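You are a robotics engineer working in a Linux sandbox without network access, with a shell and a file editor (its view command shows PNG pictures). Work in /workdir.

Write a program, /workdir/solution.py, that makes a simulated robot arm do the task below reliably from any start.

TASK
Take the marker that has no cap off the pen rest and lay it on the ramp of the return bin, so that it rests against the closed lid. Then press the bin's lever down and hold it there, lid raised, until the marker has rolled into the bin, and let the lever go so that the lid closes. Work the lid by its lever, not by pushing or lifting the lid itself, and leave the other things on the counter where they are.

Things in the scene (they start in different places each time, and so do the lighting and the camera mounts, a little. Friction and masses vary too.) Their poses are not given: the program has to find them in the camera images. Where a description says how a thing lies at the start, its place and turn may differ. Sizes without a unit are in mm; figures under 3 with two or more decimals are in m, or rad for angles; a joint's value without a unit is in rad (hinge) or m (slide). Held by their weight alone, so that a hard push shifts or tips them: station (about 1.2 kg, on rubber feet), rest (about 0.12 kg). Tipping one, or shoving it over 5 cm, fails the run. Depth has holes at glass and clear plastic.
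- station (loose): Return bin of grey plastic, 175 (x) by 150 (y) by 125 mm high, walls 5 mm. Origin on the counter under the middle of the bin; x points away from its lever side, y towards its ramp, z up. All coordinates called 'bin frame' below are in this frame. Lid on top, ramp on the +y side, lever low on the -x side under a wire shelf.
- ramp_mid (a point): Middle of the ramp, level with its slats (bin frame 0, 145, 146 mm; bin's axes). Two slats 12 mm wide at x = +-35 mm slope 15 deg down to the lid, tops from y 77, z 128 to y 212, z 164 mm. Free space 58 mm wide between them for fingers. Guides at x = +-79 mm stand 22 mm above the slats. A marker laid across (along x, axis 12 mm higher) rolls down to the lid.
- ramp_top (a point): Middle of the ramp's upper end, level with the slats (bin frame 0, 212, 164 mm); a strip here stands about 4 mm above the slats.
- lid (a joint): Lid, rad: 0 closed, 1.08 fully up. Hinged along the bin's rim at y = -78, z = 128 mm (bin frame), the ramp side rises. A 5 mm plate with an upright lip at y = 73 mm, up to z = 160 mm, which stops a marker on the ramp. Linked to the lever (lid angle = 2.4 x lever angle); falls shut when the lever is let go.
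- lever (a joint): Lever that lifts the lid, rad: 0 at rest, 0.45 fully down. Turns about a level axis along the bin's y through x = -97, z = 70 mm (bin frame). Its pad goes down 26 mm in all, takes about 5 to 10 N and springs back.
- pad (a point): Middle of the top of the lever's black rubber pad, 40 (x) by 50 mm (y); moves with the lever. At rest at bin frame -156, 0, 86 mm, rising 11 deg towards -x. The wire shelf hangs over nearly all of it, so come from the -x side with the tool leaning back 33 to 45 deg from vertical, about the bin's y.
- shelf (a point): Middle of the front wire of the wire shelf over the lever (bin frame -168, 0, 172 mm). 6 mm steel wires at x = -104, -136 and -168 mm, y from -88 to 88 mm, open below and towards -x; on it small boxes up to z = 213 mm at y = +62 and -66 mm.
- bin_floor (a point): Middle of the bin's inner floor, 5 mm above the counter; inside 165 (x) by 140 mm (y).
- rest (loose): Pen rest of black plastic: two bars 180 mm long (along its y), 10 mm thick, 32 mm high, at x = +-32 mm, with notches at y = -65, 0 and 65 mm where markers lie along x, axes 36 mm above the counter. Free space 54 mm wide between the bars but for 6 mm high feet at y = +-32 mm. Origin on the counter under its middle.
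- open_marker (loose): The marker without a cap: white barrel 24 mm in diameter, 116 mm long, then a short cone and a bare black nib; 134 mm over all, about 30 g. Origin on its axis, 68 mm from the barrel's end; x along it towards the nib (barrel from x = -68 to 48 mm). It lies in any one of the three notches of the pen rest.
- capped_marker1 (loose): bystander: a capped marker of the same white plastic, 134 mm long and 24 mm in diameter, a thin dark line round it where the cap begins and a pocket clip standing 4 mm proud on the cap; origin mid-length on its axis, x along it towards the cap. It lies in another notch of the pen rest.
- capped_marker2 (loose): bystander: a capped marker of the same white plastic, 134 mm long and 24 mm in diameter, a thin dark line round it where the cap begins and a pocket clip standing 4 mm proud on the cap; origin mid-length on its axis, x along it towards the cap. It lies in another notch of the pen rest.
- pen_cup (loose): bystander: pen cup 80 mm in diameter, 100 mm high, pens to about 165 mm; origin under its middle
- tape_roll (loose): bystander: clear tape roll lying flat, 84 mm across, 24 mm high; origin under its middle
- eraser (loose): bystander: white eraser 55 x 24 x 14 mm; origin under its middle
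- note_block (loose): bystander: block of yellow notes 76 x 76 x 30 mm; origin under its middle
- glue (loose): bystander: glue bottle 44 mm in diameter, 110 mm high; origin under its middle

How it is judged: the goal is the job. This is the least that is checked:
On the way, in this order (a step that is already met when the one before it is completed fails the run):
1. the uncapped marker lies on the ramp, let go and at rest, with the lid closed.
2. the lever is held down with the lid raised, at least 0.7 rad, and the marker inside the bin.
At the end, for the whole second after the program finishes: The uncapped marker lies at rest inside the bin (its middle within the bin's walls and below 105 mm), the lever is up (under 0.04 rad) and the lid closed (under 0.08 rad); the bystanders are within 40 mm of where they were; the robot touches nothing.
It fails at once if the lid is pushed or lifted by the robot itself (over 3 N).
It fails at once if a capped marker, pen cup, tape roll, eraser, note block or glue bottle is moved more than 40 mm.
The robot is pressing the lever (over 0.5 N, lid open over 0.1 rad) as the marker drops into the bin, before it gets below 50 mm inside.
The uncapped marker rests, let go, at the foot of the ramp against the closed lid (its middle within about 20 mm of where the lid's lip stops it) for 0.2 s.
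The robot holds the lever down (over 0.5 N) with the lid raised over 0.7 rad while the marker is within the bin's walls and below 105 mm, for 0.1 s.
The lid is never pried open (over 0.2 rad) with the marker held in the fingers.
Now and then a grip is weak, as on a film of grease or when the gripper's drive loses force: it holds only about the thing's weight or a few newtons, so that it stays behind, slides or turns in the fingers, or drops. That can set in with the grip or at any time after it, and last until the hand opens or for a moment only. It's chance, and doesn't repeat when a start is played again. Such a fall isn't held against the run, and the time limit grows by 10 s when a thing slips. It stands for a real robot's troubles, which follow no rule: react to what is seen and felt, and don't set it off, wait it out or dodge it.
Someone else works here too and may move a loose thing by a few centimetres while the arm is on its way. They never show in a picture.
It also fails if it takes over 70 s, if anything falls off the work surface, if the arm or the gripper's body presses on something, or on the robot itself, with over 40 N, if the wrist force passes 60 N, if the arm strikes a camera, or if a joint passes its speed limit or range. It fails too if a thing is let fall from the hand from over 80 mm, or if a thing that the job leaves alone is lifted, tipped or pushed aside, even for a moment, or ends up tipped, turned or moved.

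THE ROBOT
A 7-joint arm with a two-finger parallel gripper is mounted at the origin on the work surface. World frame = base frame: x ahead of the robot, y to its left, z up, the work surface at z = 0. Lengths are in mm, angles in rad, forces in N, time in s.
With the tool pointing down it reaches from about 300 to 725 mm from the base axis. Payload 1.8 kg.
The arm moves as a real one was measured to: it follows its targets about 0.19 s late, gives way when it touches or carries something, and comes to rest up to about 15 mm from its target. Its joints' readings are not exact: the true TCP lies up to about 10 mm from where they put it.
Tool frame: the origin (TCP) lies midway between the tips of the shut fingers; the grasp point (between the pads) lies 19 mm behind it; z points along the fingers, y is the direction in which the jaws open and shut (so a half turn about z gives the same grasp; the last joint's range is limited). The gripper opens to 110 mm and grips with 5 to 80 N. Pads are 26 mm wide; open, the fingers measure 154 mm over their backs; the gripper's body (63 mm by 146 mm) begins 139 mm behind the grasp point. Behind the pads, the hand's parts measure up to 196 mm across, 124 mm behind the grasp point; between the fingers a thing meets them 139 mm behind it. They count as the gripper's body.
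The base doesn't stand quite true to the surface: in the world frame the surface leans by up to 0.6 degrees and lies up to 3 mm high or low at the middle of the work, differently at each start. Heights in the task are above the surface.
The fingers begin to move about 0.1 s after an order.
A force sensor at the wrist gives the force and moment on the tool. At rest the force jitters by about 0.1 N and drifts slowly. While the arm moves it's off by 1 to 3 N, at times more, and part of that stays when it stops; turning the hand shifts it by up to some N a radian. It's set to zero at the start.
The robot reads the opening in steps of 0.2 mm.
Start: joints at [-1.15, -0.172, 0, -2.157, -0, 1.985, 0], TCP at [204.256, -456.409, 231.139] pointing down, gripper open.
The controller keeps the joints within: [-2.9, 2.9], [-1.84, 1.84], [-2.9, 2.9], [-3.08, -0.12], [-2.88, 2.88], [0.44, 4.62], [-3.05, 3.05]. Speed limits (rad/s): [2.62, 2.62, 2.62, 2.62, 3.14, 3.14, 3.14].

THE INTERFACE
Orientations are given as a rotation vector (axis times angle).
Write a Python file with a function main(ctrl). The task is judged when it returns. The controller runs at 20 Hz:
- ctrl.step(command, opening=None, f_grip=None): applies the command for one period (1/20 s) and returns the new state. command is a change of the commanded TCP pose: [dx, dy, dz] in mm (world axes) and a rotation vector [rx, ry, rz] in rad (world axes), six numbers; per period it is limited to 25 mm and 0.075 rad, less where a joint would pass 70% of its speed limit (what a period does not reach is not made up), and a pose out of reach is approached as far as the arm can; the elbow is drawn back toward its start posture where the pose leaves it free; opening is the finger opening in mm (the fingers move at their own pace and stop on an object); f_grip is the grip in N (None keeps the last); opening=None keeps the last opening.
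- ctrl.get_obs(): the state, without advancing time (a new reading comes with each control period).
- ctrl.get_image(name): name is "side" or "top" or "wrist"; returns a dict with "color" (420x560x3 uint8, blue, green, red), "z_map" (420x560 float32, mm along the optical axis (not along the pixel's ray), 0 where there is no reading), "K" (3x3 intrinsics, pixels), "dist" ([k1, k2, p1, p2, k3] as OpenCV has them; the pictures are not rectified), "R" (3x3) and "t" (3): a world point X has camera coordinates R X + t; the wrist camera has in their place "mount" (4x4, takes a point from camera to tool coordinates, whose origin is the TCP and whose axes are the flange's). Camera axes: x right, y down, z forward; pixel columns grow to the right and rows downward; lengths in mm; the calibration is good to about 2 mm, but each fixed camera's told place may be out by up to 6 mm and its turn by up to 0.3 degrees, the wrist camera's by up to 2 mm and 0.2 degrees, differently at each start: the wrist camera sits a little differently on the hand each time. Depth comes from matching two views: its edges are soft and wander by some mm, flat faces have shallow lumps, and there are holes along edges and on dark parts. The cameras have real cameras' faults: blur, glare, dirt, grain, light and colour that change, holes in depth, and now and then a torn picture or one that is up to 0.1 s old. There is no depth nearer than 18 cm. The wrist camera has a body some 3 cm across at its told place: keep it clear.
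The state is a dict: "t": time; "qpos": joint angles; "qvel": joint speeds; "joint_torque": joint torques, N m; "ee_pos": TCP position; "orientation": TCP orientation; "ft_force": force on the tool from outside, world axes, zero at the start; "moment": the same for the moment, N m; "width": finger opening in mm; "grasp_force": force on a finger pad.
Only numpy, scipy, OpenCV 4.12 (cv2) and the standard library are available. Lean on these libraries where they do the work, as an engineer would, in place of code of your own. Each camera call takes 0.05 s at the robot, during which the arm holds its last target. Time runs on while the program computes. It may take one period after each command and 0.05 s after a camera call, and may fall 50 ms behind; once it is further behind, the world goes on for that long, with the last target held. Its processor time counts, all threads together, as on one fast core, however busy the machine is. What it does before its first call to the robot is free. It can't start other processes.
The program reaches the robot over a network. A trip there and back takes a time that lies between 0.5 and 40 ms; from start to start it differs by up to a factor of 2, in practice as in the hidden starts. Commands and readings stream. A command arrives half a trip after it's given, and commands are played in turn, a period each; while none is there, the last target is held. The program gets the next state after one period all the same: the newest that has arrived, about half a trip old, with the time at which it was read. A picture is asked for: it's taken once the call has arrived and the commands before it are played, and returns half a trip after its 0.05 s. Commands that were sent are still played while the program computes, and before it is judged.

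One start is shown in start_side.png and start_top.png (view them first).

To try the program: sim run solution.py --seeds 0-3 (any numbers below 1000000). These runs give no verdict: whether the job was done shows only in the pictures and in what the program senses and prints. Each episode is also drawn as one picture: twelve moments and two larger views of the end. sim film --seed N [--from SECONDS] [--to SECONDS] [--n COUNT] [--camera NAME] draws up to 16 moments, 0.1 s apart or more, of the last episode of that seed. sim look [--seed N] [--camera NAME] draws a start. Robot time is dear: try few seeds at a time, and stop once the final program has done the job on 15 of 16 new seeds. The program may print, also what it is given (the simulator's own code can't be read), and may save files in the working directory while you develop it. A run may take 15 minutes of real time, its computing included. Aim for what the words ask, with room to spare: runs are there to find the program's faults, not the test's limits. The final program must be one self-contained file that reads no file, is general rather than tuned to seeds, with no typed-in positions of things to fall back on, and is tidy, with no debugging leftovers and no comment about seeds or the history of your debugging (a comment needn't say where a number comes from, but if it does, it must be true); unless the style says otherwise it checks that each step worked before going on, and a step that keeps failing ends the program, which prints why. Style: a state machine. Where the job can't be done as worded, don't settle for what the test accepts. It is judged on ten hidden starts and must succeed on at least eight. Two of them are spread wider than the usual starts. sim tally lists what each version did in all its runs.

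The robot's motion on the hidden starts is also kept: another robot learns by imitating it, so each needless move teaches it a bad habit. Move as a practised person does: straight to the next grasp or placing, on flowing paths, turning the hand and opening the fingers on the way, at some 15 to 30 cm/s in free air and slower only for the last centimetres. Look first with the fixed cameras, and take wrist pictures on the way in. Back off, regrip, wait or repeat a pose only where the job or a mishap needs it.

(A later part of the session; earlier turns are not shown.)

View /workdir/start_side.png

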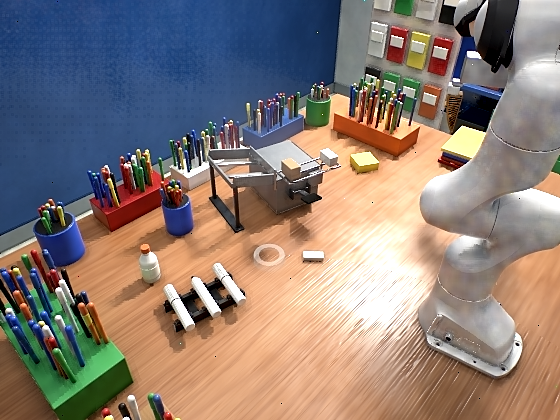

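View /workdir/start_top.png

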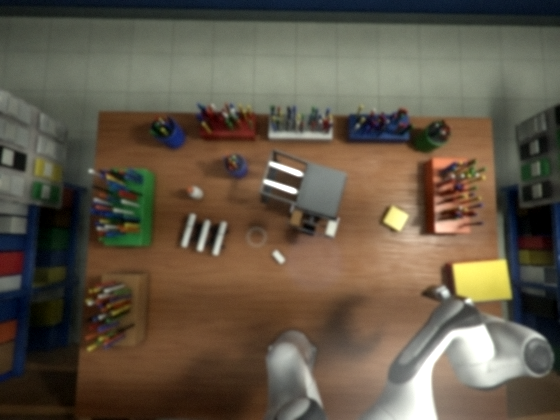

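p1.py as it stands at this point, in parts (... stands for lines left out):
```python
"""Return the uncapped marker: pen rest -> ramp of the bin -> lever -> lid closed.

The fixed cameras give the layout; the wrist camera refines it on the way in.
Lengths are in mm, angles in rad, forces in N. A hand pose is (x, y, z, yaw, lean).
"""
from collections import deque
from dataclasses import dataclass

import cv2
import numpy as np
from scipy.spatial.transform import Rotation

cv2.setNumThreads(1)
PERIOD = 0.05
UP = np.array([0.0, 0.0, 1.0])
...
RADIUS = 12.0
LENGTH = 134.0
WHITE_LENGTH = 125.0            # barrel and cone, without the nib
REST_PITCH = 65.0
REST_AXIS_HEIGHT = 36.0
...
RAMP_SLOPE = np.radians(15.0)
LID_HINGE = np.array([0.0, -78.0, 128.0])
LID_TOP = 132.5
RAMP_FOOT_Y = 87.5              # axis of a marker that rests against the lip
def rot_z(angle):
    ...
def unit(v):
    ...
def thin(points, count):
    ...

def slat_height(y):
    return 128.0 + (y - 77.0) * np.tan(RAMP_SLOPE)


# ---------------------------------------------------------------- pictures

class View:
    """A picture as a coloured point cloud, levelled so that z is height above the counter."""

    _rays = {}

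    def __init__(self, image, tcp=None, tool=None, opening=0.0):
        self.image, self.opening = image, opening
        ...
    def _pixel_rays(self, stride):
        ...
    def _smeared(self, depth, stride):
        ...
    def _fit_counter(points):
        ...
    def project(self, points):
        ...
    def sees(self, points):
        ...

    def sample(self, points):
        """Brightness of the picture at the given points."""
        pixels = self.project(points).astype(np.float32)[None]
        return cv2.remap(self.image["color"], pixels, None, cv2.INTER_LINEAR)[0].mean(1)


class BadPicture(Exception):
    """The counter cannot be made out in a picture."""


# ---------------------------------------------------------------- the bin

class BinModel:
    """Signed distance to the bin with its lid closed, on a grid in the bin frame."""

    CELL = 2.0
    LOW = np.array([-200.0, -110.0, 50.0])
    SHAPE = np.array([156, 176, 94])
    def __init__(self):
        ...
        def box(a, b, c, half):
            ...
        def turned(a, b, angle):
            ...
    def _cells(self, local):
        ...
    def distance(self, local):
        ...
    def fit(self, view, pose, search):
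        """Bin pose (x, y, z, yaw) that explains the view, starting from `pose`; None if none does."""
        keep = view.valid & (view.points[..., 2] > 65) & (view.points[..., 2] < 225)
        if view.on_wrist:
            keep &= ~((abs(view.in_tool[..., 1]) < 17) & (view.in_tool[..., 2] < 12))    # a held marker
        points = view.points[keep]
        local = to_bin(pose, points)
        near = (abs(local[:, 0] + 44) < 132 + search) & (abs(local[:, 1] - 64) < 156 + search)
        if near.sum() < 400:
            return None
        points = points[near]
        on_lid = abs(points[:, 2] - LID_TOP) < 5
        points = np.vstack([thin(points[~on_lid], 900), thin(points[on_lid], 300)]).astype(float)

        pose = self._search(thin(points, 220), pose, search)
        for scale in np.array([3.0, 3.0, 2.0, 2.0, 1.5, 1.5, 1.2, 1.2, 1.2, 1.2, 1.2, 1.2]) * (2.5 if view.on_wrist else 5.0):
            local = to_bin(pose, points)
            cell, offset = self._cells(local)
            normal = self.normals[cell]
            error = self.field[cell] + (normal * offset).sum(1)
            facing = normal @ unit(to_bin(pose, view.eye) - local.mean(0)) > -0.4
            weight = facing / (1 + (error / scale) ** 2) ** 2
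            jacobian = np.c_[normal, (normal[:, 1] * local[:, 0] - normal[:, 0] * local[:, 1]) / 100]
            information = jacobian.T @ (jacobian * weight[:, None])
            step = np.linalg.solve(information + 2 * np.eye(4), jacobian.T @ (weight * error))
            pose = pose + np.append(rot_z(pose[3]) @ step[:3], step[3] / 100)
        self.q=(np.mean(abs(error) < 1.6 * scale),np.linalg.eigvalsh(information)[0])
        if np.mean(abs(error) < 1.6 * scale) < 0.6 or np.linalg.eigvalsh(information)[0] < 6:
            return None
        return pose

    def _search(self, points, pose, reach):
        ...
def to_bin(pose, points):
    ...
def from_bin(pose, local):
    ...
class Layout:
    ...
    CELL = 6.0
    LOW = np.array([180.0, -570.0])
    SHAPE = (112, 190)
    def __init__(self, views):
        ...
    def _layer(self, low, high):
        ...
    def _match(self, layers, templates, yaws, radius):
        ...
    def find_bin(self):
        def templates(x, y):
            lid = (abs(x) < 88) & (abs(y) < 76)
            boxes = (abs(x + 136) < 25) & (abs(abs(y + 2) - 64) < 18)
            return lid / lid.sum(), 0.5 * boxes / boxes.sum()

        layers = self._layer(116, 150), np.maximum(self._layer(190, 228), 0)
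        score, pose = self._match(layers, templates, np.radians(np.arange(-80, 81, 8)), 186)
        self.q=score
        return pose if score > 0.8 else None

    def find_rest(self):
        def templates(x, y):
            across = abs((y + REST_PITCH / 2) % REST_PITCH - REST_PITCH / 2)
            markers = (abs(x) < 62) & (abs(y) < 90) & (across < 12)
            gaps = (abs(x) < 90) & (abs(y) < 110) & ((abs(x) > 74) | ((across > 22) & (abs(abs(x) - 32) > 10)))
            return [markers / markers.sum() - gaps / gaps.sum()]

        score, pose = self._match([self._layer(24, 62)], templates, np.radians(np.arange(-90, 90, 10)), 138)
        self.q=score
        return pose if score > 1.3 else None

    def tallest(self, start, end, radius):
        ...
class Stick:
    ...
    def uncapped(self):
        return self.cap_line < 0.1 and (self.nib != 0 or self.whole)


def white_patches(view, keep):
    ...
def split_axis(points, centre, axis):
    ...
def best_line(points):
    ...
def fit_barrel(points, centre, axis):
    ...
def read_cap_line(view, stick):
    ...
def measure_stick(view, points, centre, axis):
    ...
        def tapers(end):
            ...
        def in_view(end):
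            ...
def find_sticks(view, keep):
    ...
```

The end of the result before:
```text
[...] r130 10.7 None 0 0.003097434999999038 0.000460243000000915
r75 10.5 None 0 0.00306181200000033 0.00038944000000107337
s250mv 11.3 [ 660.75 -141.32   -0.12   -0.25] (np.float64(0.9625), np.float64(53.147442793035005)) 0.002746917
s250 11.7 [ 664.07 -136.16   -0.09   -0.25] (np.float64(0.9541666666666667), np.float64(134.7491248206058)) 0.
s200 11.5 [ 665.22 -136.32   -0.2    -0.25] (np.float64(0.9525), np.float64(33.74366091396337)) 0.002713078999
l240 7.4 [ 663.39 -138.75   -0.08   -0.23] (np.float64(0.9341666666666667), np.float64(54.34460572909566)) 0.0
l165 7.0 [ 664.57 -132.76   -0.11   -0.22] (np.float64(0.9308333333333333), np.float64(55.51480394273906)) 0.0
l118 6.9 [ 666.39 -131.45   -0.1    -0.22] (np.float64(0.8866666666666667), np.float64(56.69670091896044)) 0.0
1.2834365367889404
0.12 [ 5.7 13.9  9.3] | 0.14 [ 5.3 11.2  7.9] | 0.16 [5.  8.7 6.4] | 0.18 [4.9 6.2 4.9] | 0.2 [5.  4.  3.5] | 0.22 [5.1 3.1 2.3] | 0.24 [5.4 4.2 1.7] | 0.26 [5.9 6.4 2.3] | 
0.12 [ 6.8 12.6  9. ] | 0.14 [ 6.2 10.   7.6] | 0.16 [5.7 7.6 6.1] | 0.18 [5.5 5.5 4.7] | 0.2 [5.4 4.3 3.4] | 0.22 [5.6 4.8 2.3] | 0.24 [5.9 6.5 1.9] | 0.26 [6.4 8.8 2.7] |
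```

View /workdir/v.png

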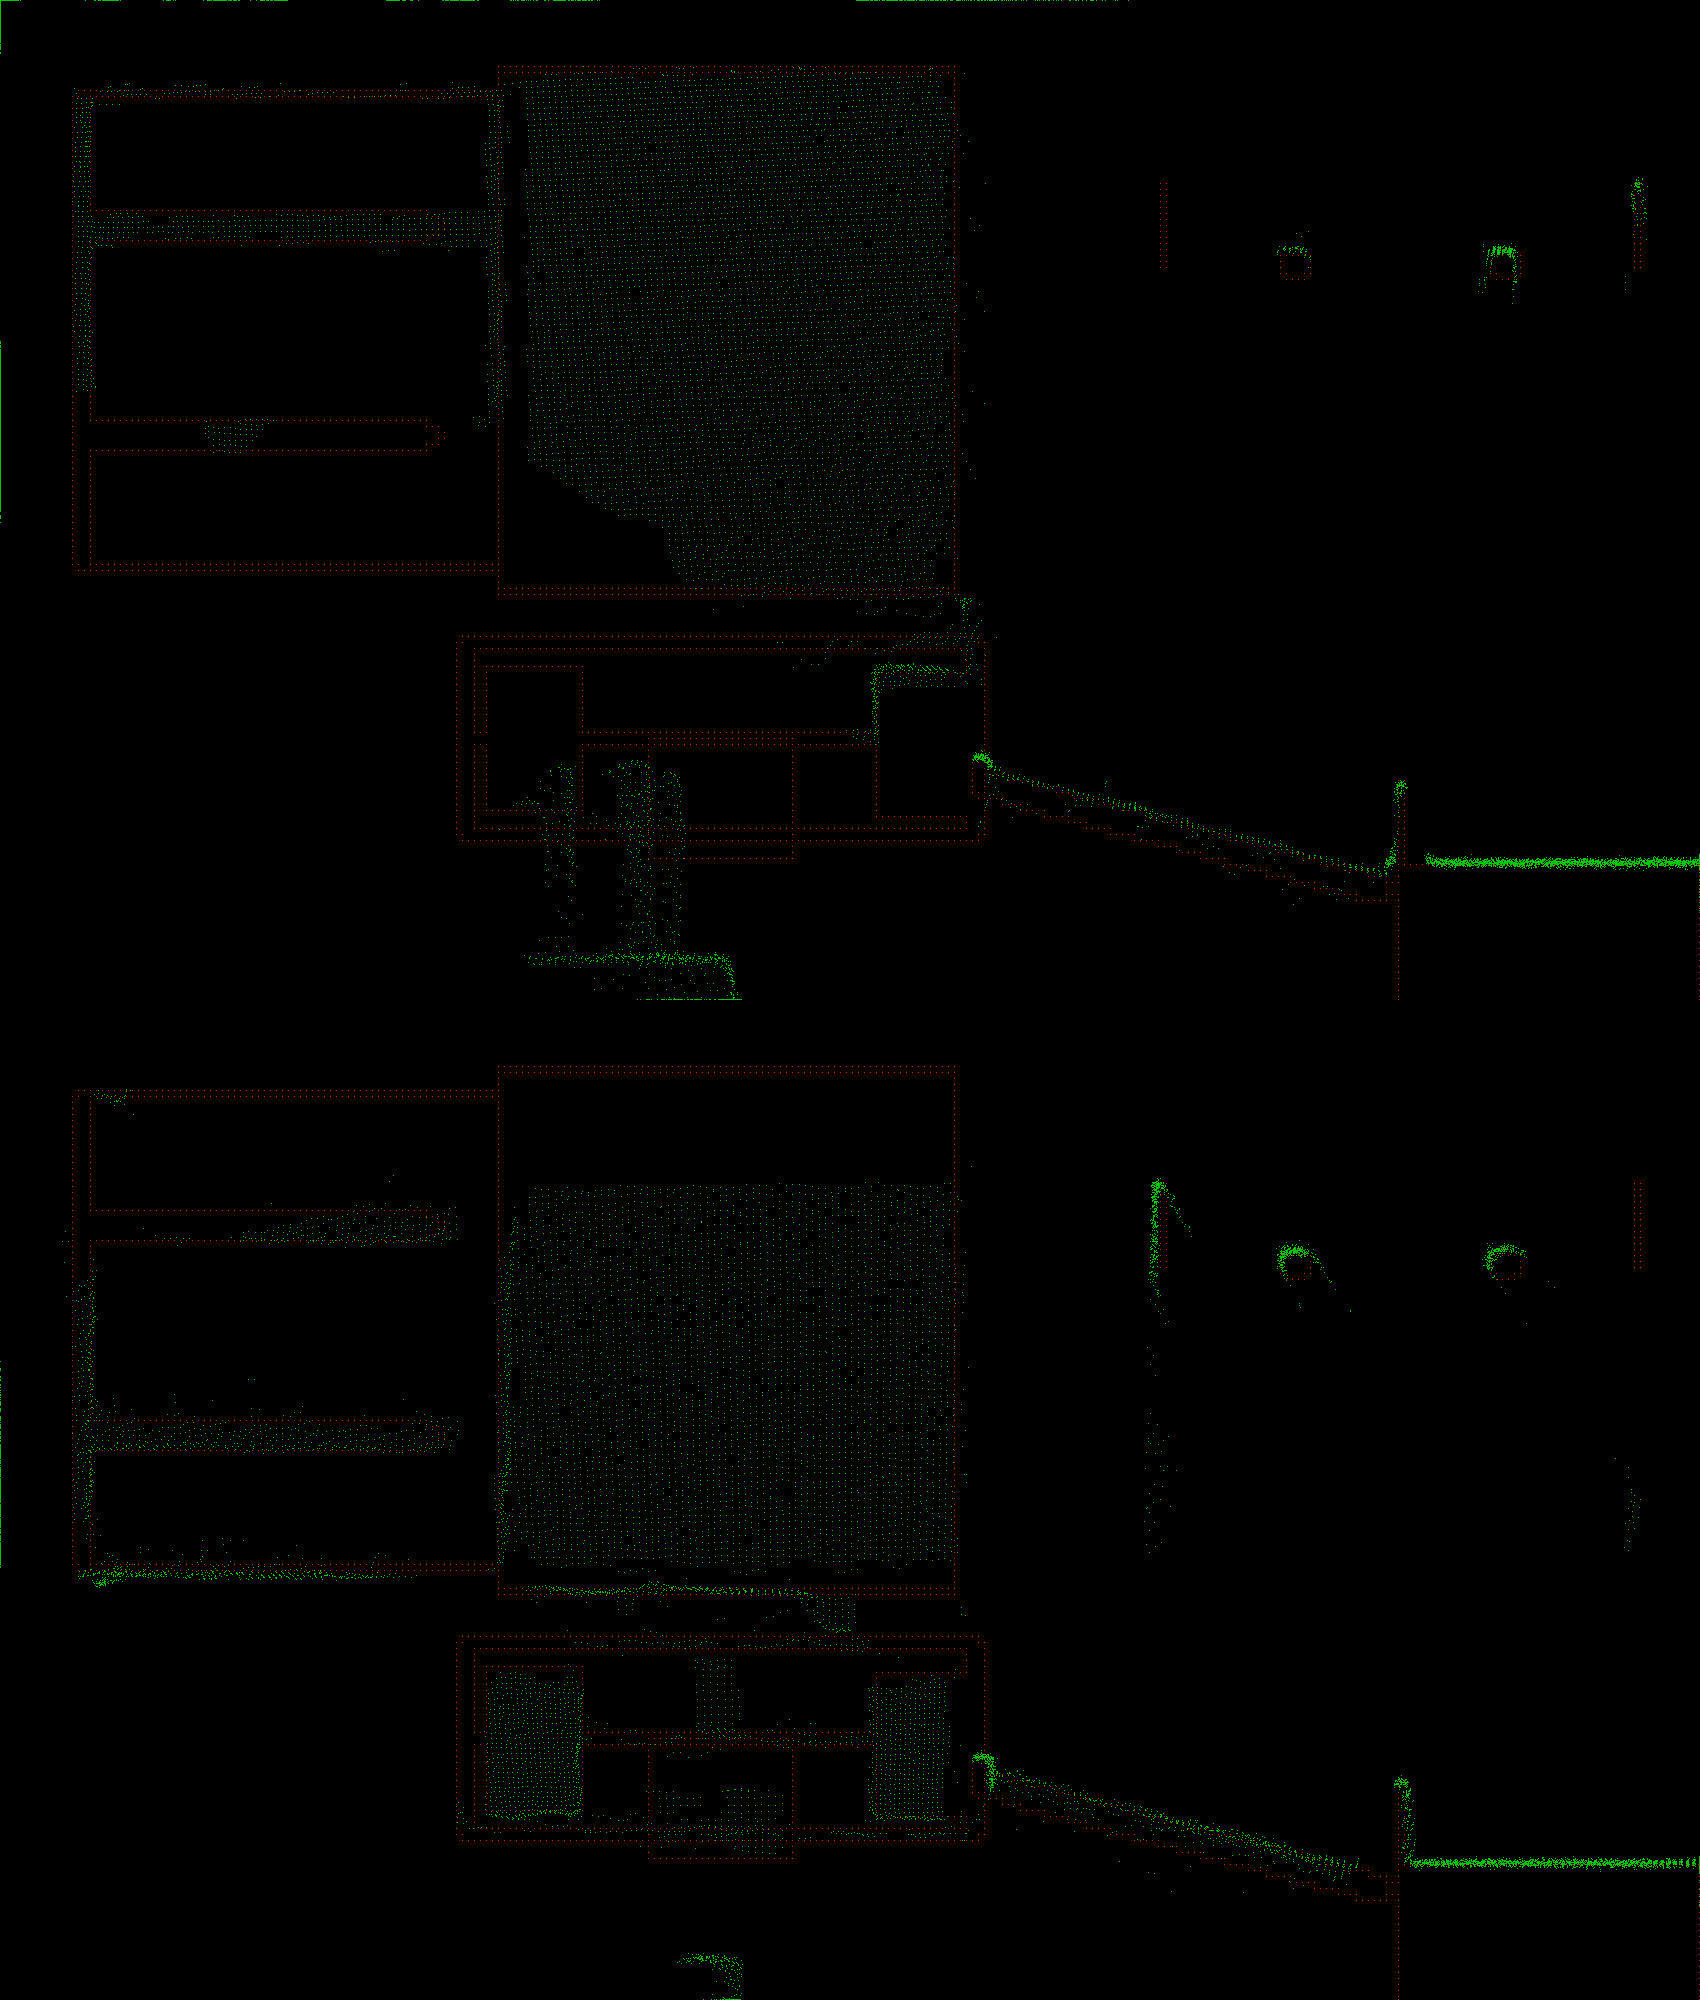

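```bash
cd /workdir; python3 - <<'E'
import re
s=open('p1.py').read()
s=s.replace("        self.q=(np.mean(abs(error) < 1.6 * scale),np.linalg.eigvalsh(information)[0])\n","").replace("        self.q=score\n","")
s=re.sub(r" *stick\.dbg.*\n","",s)
s=s.replace("np.linalg.eigvalsh(information)[0] < 6","np.linalg.eigvalsh(information)[0] < 12")
s=s.replace("self.cap_line < 0.1 and","self.cap_line < 0.08 and")
s=s.replace('''

class BadPicture(Exception):
    """The counter cannot be made out in a picture."""
''','''
    def probe(self, points):
        """Shares of the given points at which a surface is seen, and through which the camera sees."""
        rows, cols = self.image["z_map"].shape
        u, v = np.rint(self.project(points)).astype(int).T
        depth = self.image["z_map"][np.clip(v, 0, rows - 1), np.clip(u, 0, cols - 1)]
        beyond = depth - ((points - self.eye) @ self.rot)[:, 2]
        read = self.sees(points) & (depth > 0)
        return np.mean(read & (abs(beyond) < 7)), np.mean(read & (beyond > 12))
''')
s=s.replace('''class View:''','''class BadPicture(Exception):
    """The counter cannot be made out in a picture."""


class View:''')
open('p1.py','w').write(s)
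E
cat > p2.py <<'E'


# ---------------------------------------------------------------- the arm

FAST, MEDIUM, SLOW = 270.0, 150.0, 65.0     # mm/s
TRAVEL_HEIGHT = 245.0


def hand_rotation(pose):
    """Fingers down, the camera's side of the hand towards `yaw`, the wrist drawn back by `lean`."""
    return Rotation.from_euler("ZYX", [pose[3], -pose[4], np.pi])


def raised(pose, by):
    return pose + [0.0, 0.0, by, 0.0, 0.0]


class Arm:
    """Moves the hand along waypoints. A lead point runs from one to the next at a set speed; the
    command is its moving average, which rounds corners and eases starts and stops. Heights are
    above the counter."""

    LAG = 0.225                 # from a command to its effect in the readings
    PATH_SCALE = np.array([1.0, 1.0, 1.0, 300.0, 300.0])
    EASING = np.convolve(np.ones(7), np.ones(4)) / 28

    def __init__(self, ctrl):
        self.ctrl = ctrl
        self.obs = ctrl.get_obs()
        self.floor = 0.0        # the counter's height according to the joint readings
        self.opening, self.grip = None, None
        self.ticks = 0
        self.lead = self.pose
        self.trail = deque([self.lead] * len(self.EASING), maxlen=len(self.EASING))
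        self.history = deque([np.r_[self.obs["t"], self.lead]] * 2, maxlen=12)
        self.sent = self.lead[:3], hand_rotation(self.lead)
        self.trim = np.zeros(6)             # makes up for where the arm settles off its target
        self.trimming = True
        self.forces = deque([self.obs["ft_force"]], maxlen=3)

    @property
    def pose(self):
        yaw, pitch, _ = Rotation.from_rotvec(self.obs["orientation"]).as_euler("ZYX")
        return np.r_[self.obs["ee_pos"] - self.floor * UP, yaw, -pitch]

    @property
    def force(self):
        return np.mean(self.forces, axis=0)

    @property
    def time(self):
        return self.obs["t"]

    def tick(self):
        """Run for one period."""
        self.trail.append(self.lead)
        eased = self.EASING @ np.array(self.trail)
        position, rotation = eased[:3] + self.trim[:3], Rotation.from_rotvec(self.trim[3:]) * hand_rotation(eased)
        command = np.r_[position - self.sent[0], (rotation * self.sent[1].inv()).as_rotvec()]
        self.obs = self.ctrl.step(command, opening=self.opening, f_grip=self.grip)
        self.sent = position, rotation
        self.ticks += 1
        self.forces.append(self.obs["ft_force"])
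        self.history.append(np.r_[self.time, eased])
        if self.trimming:
            self._update_trim()

    def _update_trim(self):
        times, *tracks = np.array(self.history).T
        due, before = (np.array([np.interp(self.time - lag, times, track) for track in tracks])
                       for lag in (self.LAG, self.LAG + 0.1))
        miss = due[:3] - self.obs["ee_pos"]
        velocity = (due - before)[:3] / 0.1
        miss -= velocity * (miss @ velocity) / (velocity @ velocity + 40.0 ** 2)    # lateness is no offset
        twist = (hand_rotation(due) * Rotation.from_rotvec(self.obs["orientation"]).inv()).as_rotvec()
        self.trim[:3] = np.clip(self.trim[:3] + 2.0 * PERIOD * miss, -30, 30)
        self.trim[3:] = np.clip(self.trim[3:] + PERIOD * (twist - np.clip(twist, -0.015, 0.015)), -0.1, 0.1)

    def advance(self, goal, speed):
        """One period towards `goal`; True when the lead point has got there."""
        gap = raised(goal, self.floor) - self.lead
        share = min(1.0, speed * PERIOD / max(np.linalg.norm(gap * self.PATH_SCALE), 1e-9))
        self.lead = self.lead + share * gap
        self.tick()
        return share == 1.0

    def travel(self, *legs):
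        """Yield once a period along (waypoint, speed) legs. A waypoint is a function, so that it
        follows what the cameras see. The hand is still moving when this ends."""
        for waypoint, speed in legs:
            arrived = False
            while not arrived:
                arrived = self.advance(waypoint(), speed)
                yield

    def settle(self, waypoint, tolerance, timeout=1.2):
        """Yield once a period until the hand itself is at the waypoint."""
        deadline = self.time + timeout
        while self.time < deadline and np.linalg.norm((self.pose - waypoint())[:3]) > tolerance:
            self.advance(waypoint(), SLOW)
            yield

    def move(self, *legs):
        for _ in self.travel(*legs):
            pass

    def hold(self, seconds):
        for _ in range(round(seconds / PERIOD)):
            self.tick()

    def stop_here(self):
        """Drop the rest of the move, as after a touch."""
        self.lead = raised(self.pose, self.floor)
        self.trail.extend([self.lead] * len(self.EASING))

    def wrist_view(self):
        """A wrist picture, placed with the hand's pose at the moment it was taken."""
        before = self.ctrl.get_obs()
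        image = self.ctrl.get_image("wrist")
        after = self.obs = self.ctrl.get_obs()
        share = np.clip(1 - 0.035 / max(after["t"] - before["t"], 1e-3), 0, 1)
        start, end = (Rotation.from_rotvec(obs["orientation"]) for obs in (before, after))
        tool = Rotation.from_rotvec(share * (end * start.inv()).as_rotvec()) * start
        tcp = before["ee_pos"] + share * (after["ee_pos"] - before["ee_pos"])
        return View(image, tcp, tool.as_matrix(), after["width"])


class Estimate:
    """A position, followed by angles, that is measured again and again."""

    def __init__(self, value):
        self.value = np.asarray(value, float)
        self.seen_at = -np.inf
        self.shift = np.inf     # how far the last measurement lay from the one before

    def update(self, value, now):
        self.shift = np.linalg.norm((value - self.value)[:3]) if now - self.seen_at < 1.5 else np.inf
        self.value = self.value + (0.6 if self.shift < 4 else 1.0) * (value - self.value)
        self.seen_at = now

    def steady(self, now):
        return now - self.seen_at < 0.7 and self.shift < 6


# ---------------------------------------------------------------- the job

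GRIP_FORCE = 25.0
GRASP_DEPTH = 17.0              # marker's axis behind the fingertips
PICK_OPENING, RELEASE_OPENING = 52.0, 42.0
LAY_Y = 122.0                   # on the ramp, with room for a finger in front of the lid's lip
PRESS_LEAN = np.radians(35.0)
PRESS_X = -151.0                # fingertips; their rear edge bears on the pad 11 mm further out
PRESS_TOUCH_Z, PRESS_DOWN_Z = 94.5, 67.5
PRESS_FORCE_LIMIT = 13.0
BUMP_FORCE = 7.0


class Failure(Exception):
    """The job cannot go on."""


class Job:
    """The state machine. Each state is a method that returns the next state, or None at the end."""

    TRIES = 4

    def __init__(self, ctrl):
        self.model = BinModel()
        self.ctrl = ctrl
        self.arm = Arm(ctrl)
        self.layout = None
        self.bin = None         # x, y, z, yaw
        self.marker = None      # x, y, z, yaw, pitch
        self.held = None        # x, y, z, tilt of the marker in the tool frame
        self.floors = deque(maxlen=3)
        self.last_look = 0
        self.setbacks = Counter()

    def run(self):
        state = self.survey
        while state is not None:
            state = state()

    def retry(self, state, reason):
        print(f"{self.arm.time:.1f} s: {reason}")
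        self.setbacks[reason] += 1
        if self.setbacks[reason] >= self.TRIES:
            raise Failure(f"{reason}, {self.TRIES} times")
        return state

    # -- looking

    def glance(self, every=4):
        """A wrist view if one is due, else None."""
        if self.arm.ticks - self.last_look < every:
            return None
        self.last_look = self.arm.ticks
        try:
            view = self.arm.wrist_view()
        except BadPicture:
            return None
        self.floors.append(view.floor)
        self.arm.floor = float(np.median(self.floors))
        return view

    def off_bin(self, view, keep):
        """Of the pixels in `keep`, those that do not show the bin."""
        keep = keep & view.valid
        points = view.points[keep]
        keep[keep] = (self.model.distance(to_bin(self.bin.value, points)) > 5) | (points[:, 2] < 50)
        return keep

    def markers_near(self, view, place, radius):
        near = np.linalg.norm(view.points[..., :2] - place[:2].astype(np.float32), axis=2) < radius
        sticks = find_sticks(view, self.off_bin(view, near & (view.points[..., 2] < 200)))
        return [s for s in sticks if s.centre[2] > 0.7 * RADIUS and abs(s.axis[2]) < 0.6]

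    def marker_pose(self, stick):
        """Of the two ways to face along a marker, the one that points away from the base."""
        axis = stick.axis * np.sign(stick.axis[:2] @ stick.centre[:2])
        if self.marker is not None and abs(np.cos(np.arctan2(axis[1], axis[0]) - self.marker.value[3])) > 0.9:
            axis = axis * np.sign(axis @ rot_z(self.marker.value[3])[:, 0])
        return np.r_[stick.centre, np.arctan2(axis[1], axis[0]), np.arcsin(axis[2])]

    def track_marker(self, view):
        if view is None:
            return
        found = [s for s in self.markers_near(view, self.marker.value, 210) if s.uncapped]
        if found:
            best = max(found, key=lambda s: (s.nib != 0, -s.cap_line))
            self.marker.update(self.marker_pose(best), self.arm.time)

    def track_bin(self, view):
        if view is None:
            return
        pose = self.model.fit(view, self.bin.value, search=48)
        if pose is not None:
            self.bin.update(pose, self.arm.time)

    def track_held(self, view):
        """Measure how the marker sits in the fingers."""
        if view is None:
            return
        x, y, z = np.moveaxis(view.in_tool, -1, 0)
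        for stick in find_sticks(view, self.off_bin(view, (abs(y) < 16) & (abs(x) < 125) & (z < 45))):
            centre, axis = (stick.centre - view.tcp) @ view.tool, stick.axis @ view.tool
            at_pads = centre - axis * centre[0] / axis[0]
            if abs(at_pads[1]) < 5 and -45 < at_pads[2] < 6:
                self.held.update(np.r_[centre, np.arctan2(-axis[2], axis[0])], self.arm.time)

    def ramp_foot(self, view):
        """Shares of a marker's length at the ramp's foot that are seen filled, and seen empty."""
        axis = from_bin(self.bin.value, [0, RAMP_FOOT_Y, slat_height(RAMP_FOOT_Y) + RADIUS / np.cos(RAMP_SLOPE)])
        along = rot_z(self.bin.value[3])[:, 0]
        sight = view.eye - axis
        facing = unit(sight - (sight @ along) * along)
        return view.probe(axis + RADIUS * facing + np.outer(np.linspace(-55, 55, 40), along))

    def lid_top(self, view):
        """Shares of the closed lid's place, near its free edge, that are seen filled, and seen empty."""
        spots = [[x, y, LID_TOP] for x in range(-20, 71, 10) for y in (20, 35, 50)]
        return view.probe(np.array([from_bin(self.bin.value, spot) for spot in spots]))

    # -- poses of the hand

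    def grasp_pose(self):
        x, y, z, yaw, pitch = self.marker.value
        pose = np.array([x, y, z, yaw, pitch - np.clip(pitch, -0.04, 0.04)])
        pose[:3] += hand_rotation(pose).apply([-2.0, 0.0, GRASP_DEPTH])
        pose[2] = max(pose[2], 3.0 + 13.0 * abs(np.sin(pose[4])))
        return pose

    def lay_pose(self):
        """Where the hand is when the marker lies level across the slats."""
        tilt = self.held.value[3]
        spot = from_bin(self.bin.value, [0.0, LAY_Y, slat_height(LAY_Y) + RADIUS / np.cos(RAMP_SLOPE)])
        pose = np.r_[spot, self.bin.value[3], np.clip(tilt, -0.03, 0.03) - tilt]
        pose[:3] -= hand_rotation(pose).apply(self.held.value[:3])
        return pose

    def at_bin(self, x, y, z, lean):
        """A waypoint given in the bin frame."""
        return lambda: np.r_[from_bin(self.bin.value, [x, y, z]), self.bin.value[3], lean]

    def holding(self):
        return 17.0 < self.arm.obs["width"] < 30.0

    # -- states

    def survey(self):
        """Find the bin, the pen rest and the uncapped marker with the fixed cameras."""
        try:
            top, side = (View(self.ctrl.get_image(name)) for name in ("top", "side"))
        except BadPicture:
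            return self.retry(self.survey, "the counter is not seen")
        self.layout = Layout([top, side])
        bin_pose, rest = self.layout.find_bin(), self.layout.find_rest()
        if bin_pose is None or rest is None:
            return self.retry(self.survey, "the bin or the pen rest is not found")
        fits = [pose for view in (top, side) if (pose := self.model.fit(view, bin_pose, search=16)) is not None]
        self.bin = Estimate(np.mean(fits or [bin_pose], axis=0))

        sticks = self.markers_near(side, rest, 140)

        def capped(notch):
            lines = [s.cap_line for s in sticks if np.linalg.norm(s.centre - notch) < 30]
            return max(lines, default=0.12)

        notches = [from_bin(rest, [0.0, y, REST_AXIS_HEIGHT]) for y in (0.0, -REST_PITCH, REST_PITCH)]
        self.marker = Estimate(np.r_[min(notches, key=capped), rest[3], 0.0])
        return self.reach

    def reach(self):
        """Bring the open fingers down round the marker, steering by the wrist camera."""
        arm = self.arm
        arm.opening, arm.grip = PICK_OPENING, GRIP_FORCE
        start = arm.pose

        def run_in():
            pose = self.grasp_pose()
            pose[:2] += 130 * unit(start[:2] - pose[:2])
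            pose[2] = TRAVEL_HEIGHT
            return pose

        def over():
            return raised(self.grasp_pose(), 115)

        def gate():
            return raised(self.grasp_pose(), 55)

        legs = [(gate, MEDIUM)]
        distance = np.linalg.norm((start - self.grasp_pose())[:2])
        if distance > 20:
            legs.insert(0, (over, FAST))
        if distance > 150:
            legs.insert(0, (run_in, FAST))
        for _ in arm.travel(*legs):
            if np.linalg.norm((arm.pose - self.marker.value)[:2]) < 290:
                self.track_marker(self.glance())
        if not self.line_up(gate, self.marker, self.track_marker):
            return self.retry(self.search, "the marker is not seen where it should be")

        aimed, unloaded = self.marker.value, arm.force
        for _ in chain(arm.travel((self.grasp_pose, SLOW)), arm.settle(self.grasp_pose, 3.0)):
            if arm.pose[2] > self.marker.value[2] + 14:
                self.track_marker(self.glance())
            moved = np.linalg.norm((self.marker.value - aimed)[:2]) > 12
            if moved or (arm.force - unloaded)[2] > BUMP_FORCE:
                arm.stop_here()
                self.rise_to(gate()[2] + 20)
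                return self.retry(self.reach, "the marker has moved" if moved else "the fingers met something")
        return self.grasp

    def line_up(self, gate, estimate, track):
        """Go on only when the target has been seen twice in one place and the hand is heading for it."""
        arm = self.arm
        deadline = arm.time + 2.5
        while arm.time < deadline:
            if estimate.steady(arm.time) and np.linalg.norm((arm.pose - gate())[:2]) < 14:
                return True
            arm.advance(gate(), MEDIUM)
            track(self.glance(every=3))
        return False

    def rise_to(self, height, speed=MEDIUM):
        pose = self.arm.pose
        pose[2] = max(pose[2], height)
        self.arm.move((lambda: pose, speed))

    def grasp(self):
        """Close the fingers and check that they hold a marker."""
        arm = self.arm
        arm.opening = 0.0
        for _ in range(25):
            width = arm.obs["width"]
            arm.tick()
            if arm.obs["width"] < 30 and width - arm.obs["width"] < 0.5 and arm.obs["grasp_force"] > 0.5 * GRIP_FORCE:
                break
        if not self.holding() or arm.obs["grasp_force"] < 0.5 * GRIP_FORCE:
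            arm.opening = PICK_OPENING
            arm.hold(0.4)
            self.rise_to(self.grasp_pose()[2] + 55)
            return self.retry(self.reach, "the grasp did not hold")
        offset = hand_rotation(arm.pose).inv().apply(self.marker.value[:3] - arm.pose[:3])
        self.held = Estimate([offset[0], 0.0, offset[2], 0.0])
        return self.carry

    def carry(self):
        """Lift the marker and take it over the ramp, watching both it and the bin."""
        arm = self.arm
        start = arm.pose
        height = max(215.0, self.layout.tallest(start, self.lay_pose(), 30) + 20)

        def lifted():
            return raised(start, 70)

        def climbed():
            pose = start + 0.4 * (self.lay_pose() - start)
            pose[2] = height
            return pose

        def over():
            return np.r_[self.lay_pose()[:2], height, self.lay_pose()[3:]]

        def gate():
            return raised(self.lay_pose(), 45)

        def watch(view):
            self.track_bin(view)
            self.track_held(view)

        for _ in arm.travel((lifted, MEDIUM), (climbed, FAST), (over, FAST), (gate, MEDIUM)):
            if not self.holding():
                return self.retry(self.search, "the marker slipped out of the fingers")
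            if np.linalg.norm((arm.pose - self.lay_pose())[:2]) < 190:
                watch(self.glance())
        if not self.line_up(gate, self.bin, watch):
            return self.retry(self.carry, "the ramp is not seen")
        return self.lay

    def lay(self):
        """Lower the marker onto the slats and let it go."""
        arm = self.arm
        unloaded = arm.force
        for _ in chain(arm.travel((self.lay_pose, SLOW)), arm.settle(self.lay_pose, 1.5, timeout=0.7)):
            if not self.holding():
                break
            if (arm.force - unloaded)[2] > 4.0:
                arm.stop_here()
                break
            if arm.pose[2] > self.lay_pose()[2] + 25:
                view = self.glance()
                self.track_bin(view)
                self.track_held(view)
        arm.opening = RELEASE_OPENING
        for _ in range(15):
            arm.tick()
            if arm.obs["width"] > RELEASE_OPENING - 8:
                break
        return self.withdraw

    def withdraw(self):
        """Rise from the ramp and see the marker lie against the lid."""
        arm = self.arm
        clear = raised(arm.pose, 75)
        for _ in arm.travel((lambda: clear, MEDIUM), (self.at_bin(-110, 70, 250, 0.1), FAST)):
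            if arm.pose[2] > clear[2] - 35 and (view := self.glance()) is not None:
                if self.ramp_foot(view)[0] > 0.15:
                    return self.approach_lever
        return self.retry(self.search, "the marker is not at the foot of the ramp")

    def approach_lever(self):
        """Swing over the shelf and in under it, closing the fingers and leaning the hand back."""
        arm = self.arm
        arm.opening = 0.0
        gate = self.at_bin(-198, 0, 150, 0.46)
        legs = [(self.at_bin(-225, 0, 215, 0.3), FAST), (gate, MEDIUM)]
        if to_bin(self.bin.value, arm.pose[:3])[0] > -150:
            legs.insert(0, (self.at_bin(-140, 50, 250, 0.15), FAST))
        for _ in arm.travel(*legs):
            if to_bin(self.bin.value, arm.pose[:3])[0] < -110:
                self.track_bin(self.glance())
        if not self.line_up(gate, self.bin, self.track_bin):
            return self.retry(self.approach_lever, "the lever is not seen")
        for _ in arm.travel((self.at_bin(PRESS_X - 8, 0, PRESS_TOUCH_Z + 10, PRESS_LEAN), 100.0)):
            self.track_bin(self.glance())
        return self.press

    def press(self):
        """Push the pad down and hold it until the marker has left the ramp."""
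        arm = self.arm
        down = self.at_bin(PRESS_X, 0, PRESS_DOWN_Z, PRESS_LEAN)
        unloaded = arm.force
        legs = (self.at_bin(PRESS_X, 0, PRESS_TOUCH_Z - 4, PRESS_LEAN), SLOW), (down, 40.0)
        for _ in chain(arm.travel(*legs), arm.settle(down, 2.0, timeout=2.0)):
            if np.linalg.norm(arm.force - unloaded) > PRESS_FORCE_LIMIT:
                break
        arm.trimming = False
        gone, deadline = 0, arm.time + 2.5
        while gone < 2 and arm.time < deadline:
            arm.tick()
            if (view := self.glance()) is not None:
                filled, empty = self.ramp_foot(view)
                gone = gone + 1 if filled < 0.05 and self.lid_top(view)[1] > 0.2 else 0
        arm.trimming = True
        return self.let_go if gone >= 2 else self.press_again

    def leave_lever(self):
        away = self.at_bin(-198, 0, 150, 0.46)
        self.arm.move((self.at_bin(PRESS_X - 2, 0, PRESS_TOUCH_Z + 2, PRESS_LEAN), SLOW), (away, MEDIUM))
        for _ in self.arm.settle(away, 5.0):
            pass

    def press_again(self):
        self.leave_lever()
        return self.retry(self.approach_lever, "the marker did not roll in")

    def let_go(self):
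        """Let the lever rise, draw back and see the lid closed."""
        self.leave_lever()
        for _ in range(20):
            if (view := self.glance()) is not None and self.lid_top(view)[0] > 0.3:
                print("done: the marker is in the bin and the lid is closed")
                return None
            self.arm.tick()
        raise Failure("the lid is not seen closed")

    def search(self):
        raise Failure("search")


def main(ctrl):
    try:
        Job(ctrl).run()
    except Failure as reason:
        print(f"stopped: {reason}")
E
cat > rec.py <<'E'


# ---- development recorder
import pickle, time as _time
def main(ctrl):
    log=[];pics=[];ev=[];J={}
    np.set_printoptions(precision=2,suppress=True,linewidth=200)
    class C:
        def get_obs(s): return ctrl.get_obs()
        def step(s,c,**k):
            o=ctrl.step(c,**k);j=J['j'];a=j.arm
            log.append(dict(o=o,c=c,lead=a.lead.copy(),trim=a.trim.copy(),floor=a.floor,st=J['s'],bin=j.bin.value.copy()));return o
        def get_image(s,n):
            a=ctrl.get_obs();im=ctrl.get_image(n);j=J['j']
            pics.append((J['s'],im,a,ctrl.get_obs(),None if j.bin is None else j.bin.value.copy()));return im
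    j=J['j']=Job(C())
    up=Estimate.update
    def upd(s,v,now):
        up(s,v,now);ev.append((round(now,2),'bin' if s is j.bin else 'marker' if s is j.marker else 'held',np.array(v),j.arm.pose))
    Estimate.update=upd
    for nm in('ramp_foot','lid_top'):
        def w(view,f=getattr(j,nm),nm=nm):
            r=f(view);ev.append((round(j.arm.time,2),nm,np.array(r),j.arm.pose));return r
        setattr(j,nm,w)
    state=j.survey;tl=[]
    if 'HOOK' in globals(): HOOK(j)
    try:
        while state:
            J['s']=state.__name__;tl.append('%s@%.1f'%(J['s'],j.arm.time));state=state()
    except Failure as e: print('stopped',e)
    except Exception:
        import traceback;print(traceback.format_exc())
    f='/workdir/data/r_%d.pkl'%(_time.time()*1000%1e9)
    print(' '.join(tl),'\n',f,'bin',j.bin.value,'marker',j.marker.value,'held',j.held and j.held.value,'q4min %.2f'%min(l['o']['qpos'][3] for l in log))
    pickle.dump(dict(log=log,pics=pics,ev=ev),open(f,'wb'))
E
sed -i 's/^from collections import deque/from collections import Counter, deque/; s/^from dataclasses import dataclass/from dataclasses import dataclass\nfrom itertools import chain/' p1.py
cat p1.py p2.py > solution.py; cat solution.py rec.py > dev.py; sim run dev.py --seeds 7
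```

```text
seed 7: stopped at 52.38 s: the program stopped with an error, or used up its computing time (52.38 s, 0.38 s of it while the program computed)
  peaks (forces smoothed over 0.04 s; joint_speed as a share of its limit): {'wrist_N': 9.38, 'joint_speed': 0.48}
  printed:
    Traceback (most recent call last):
      File "/workdir/dev.py", line 998, in main
        pickle.dump(dict(log=log,pics=pics,ev=ev),open(f,'wb'))
        ~~~~~~~~~~~^^^^^^^^^^^^^^^^^^^^^^^^^^^^^^^^^^^^^^^^^^^^
    OSError: [Errno 27] File too large
    22.9 s: the marker did not roll in
    32.7 s: the marker did not roll in
    42.5 s: the marker did not roll in
    52.4 s: the marker did not roll in
    stopped the marker did not roll in, 4 times
    survey@0.0 reach@0.0 grasp@6.5 carry@6.8 lay@9.6 withdraw@11.5 approach_lever@12.3 press@15.6 press_again@20.9 approach_lever@22.9 press@25.4 press_again@30.7 approach_lever@32.7 press@35.2 press_again@40.6 approach_lever@42.5 press@45.0 press_again@50.4 
     /workdir/data/r_224628882.pkl bin [ 666.25 -133.97    0.     -0.23] marker [476.04 255.48  35.36   0.18  -0.  ] held [  6.07   0.15 -15.99   0.02] q4min -2.93
seed 7 drawn, picture: /workdir/pics/film_14_7.png
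1 run
```

View /workdir/pics/film_14_7.png

```bash
cd /workdir; ls -la data/r_*; wc -l solution.py; sim film --seed 7 --from 15.5 --to 21 --n 8 --camera wrist
```

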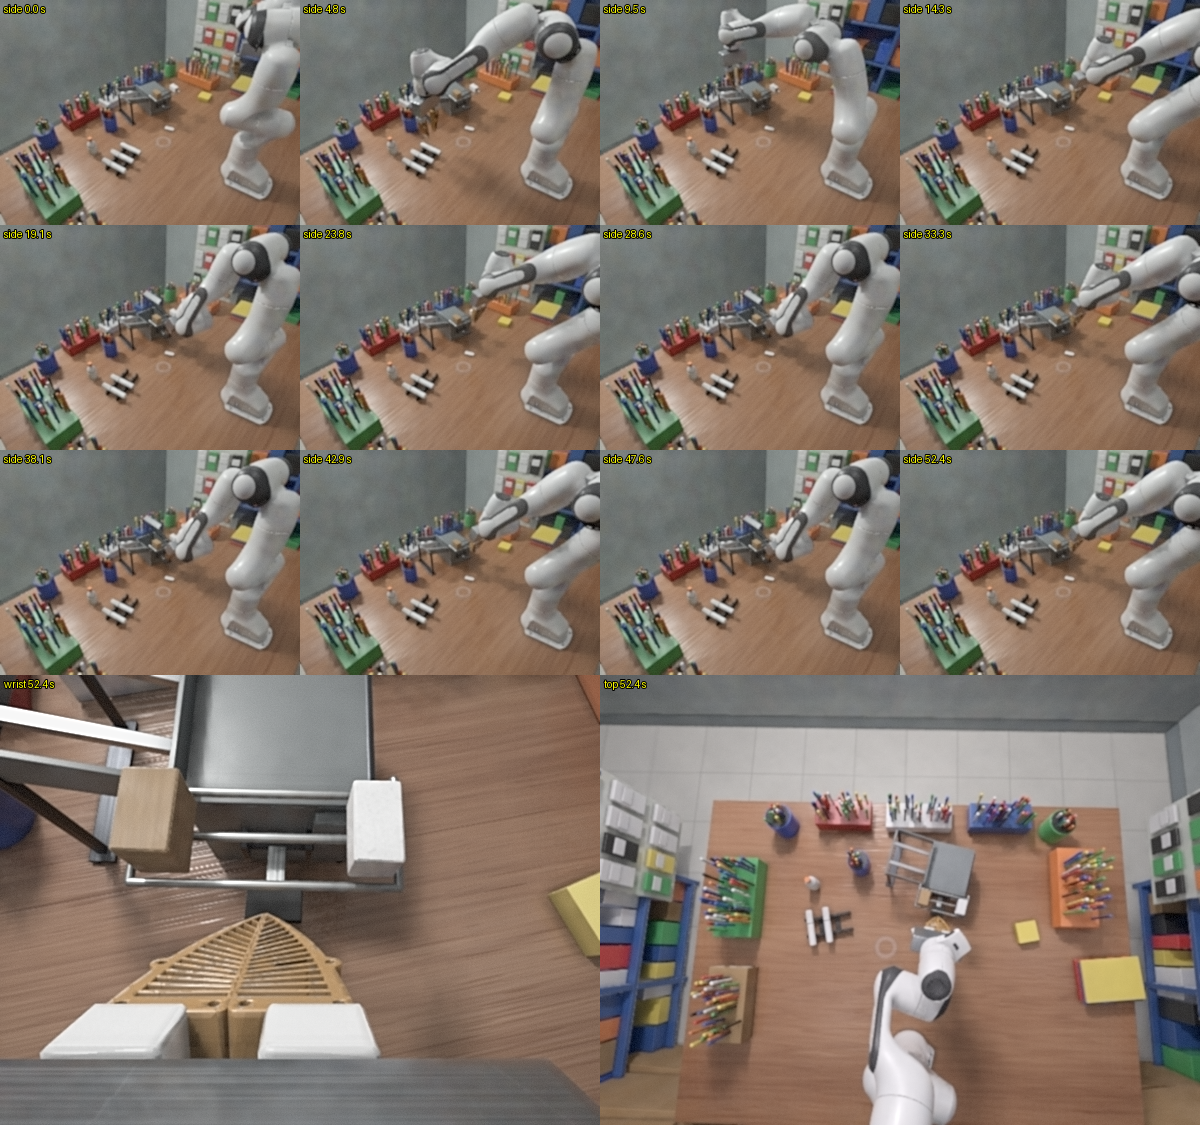

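```text
-rw-r--r-- 1 agent agent 67108864 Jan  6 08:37 data/r_224628882.pkl
963 solution.py
picture: /workdir/pics/part_0_7.png
```

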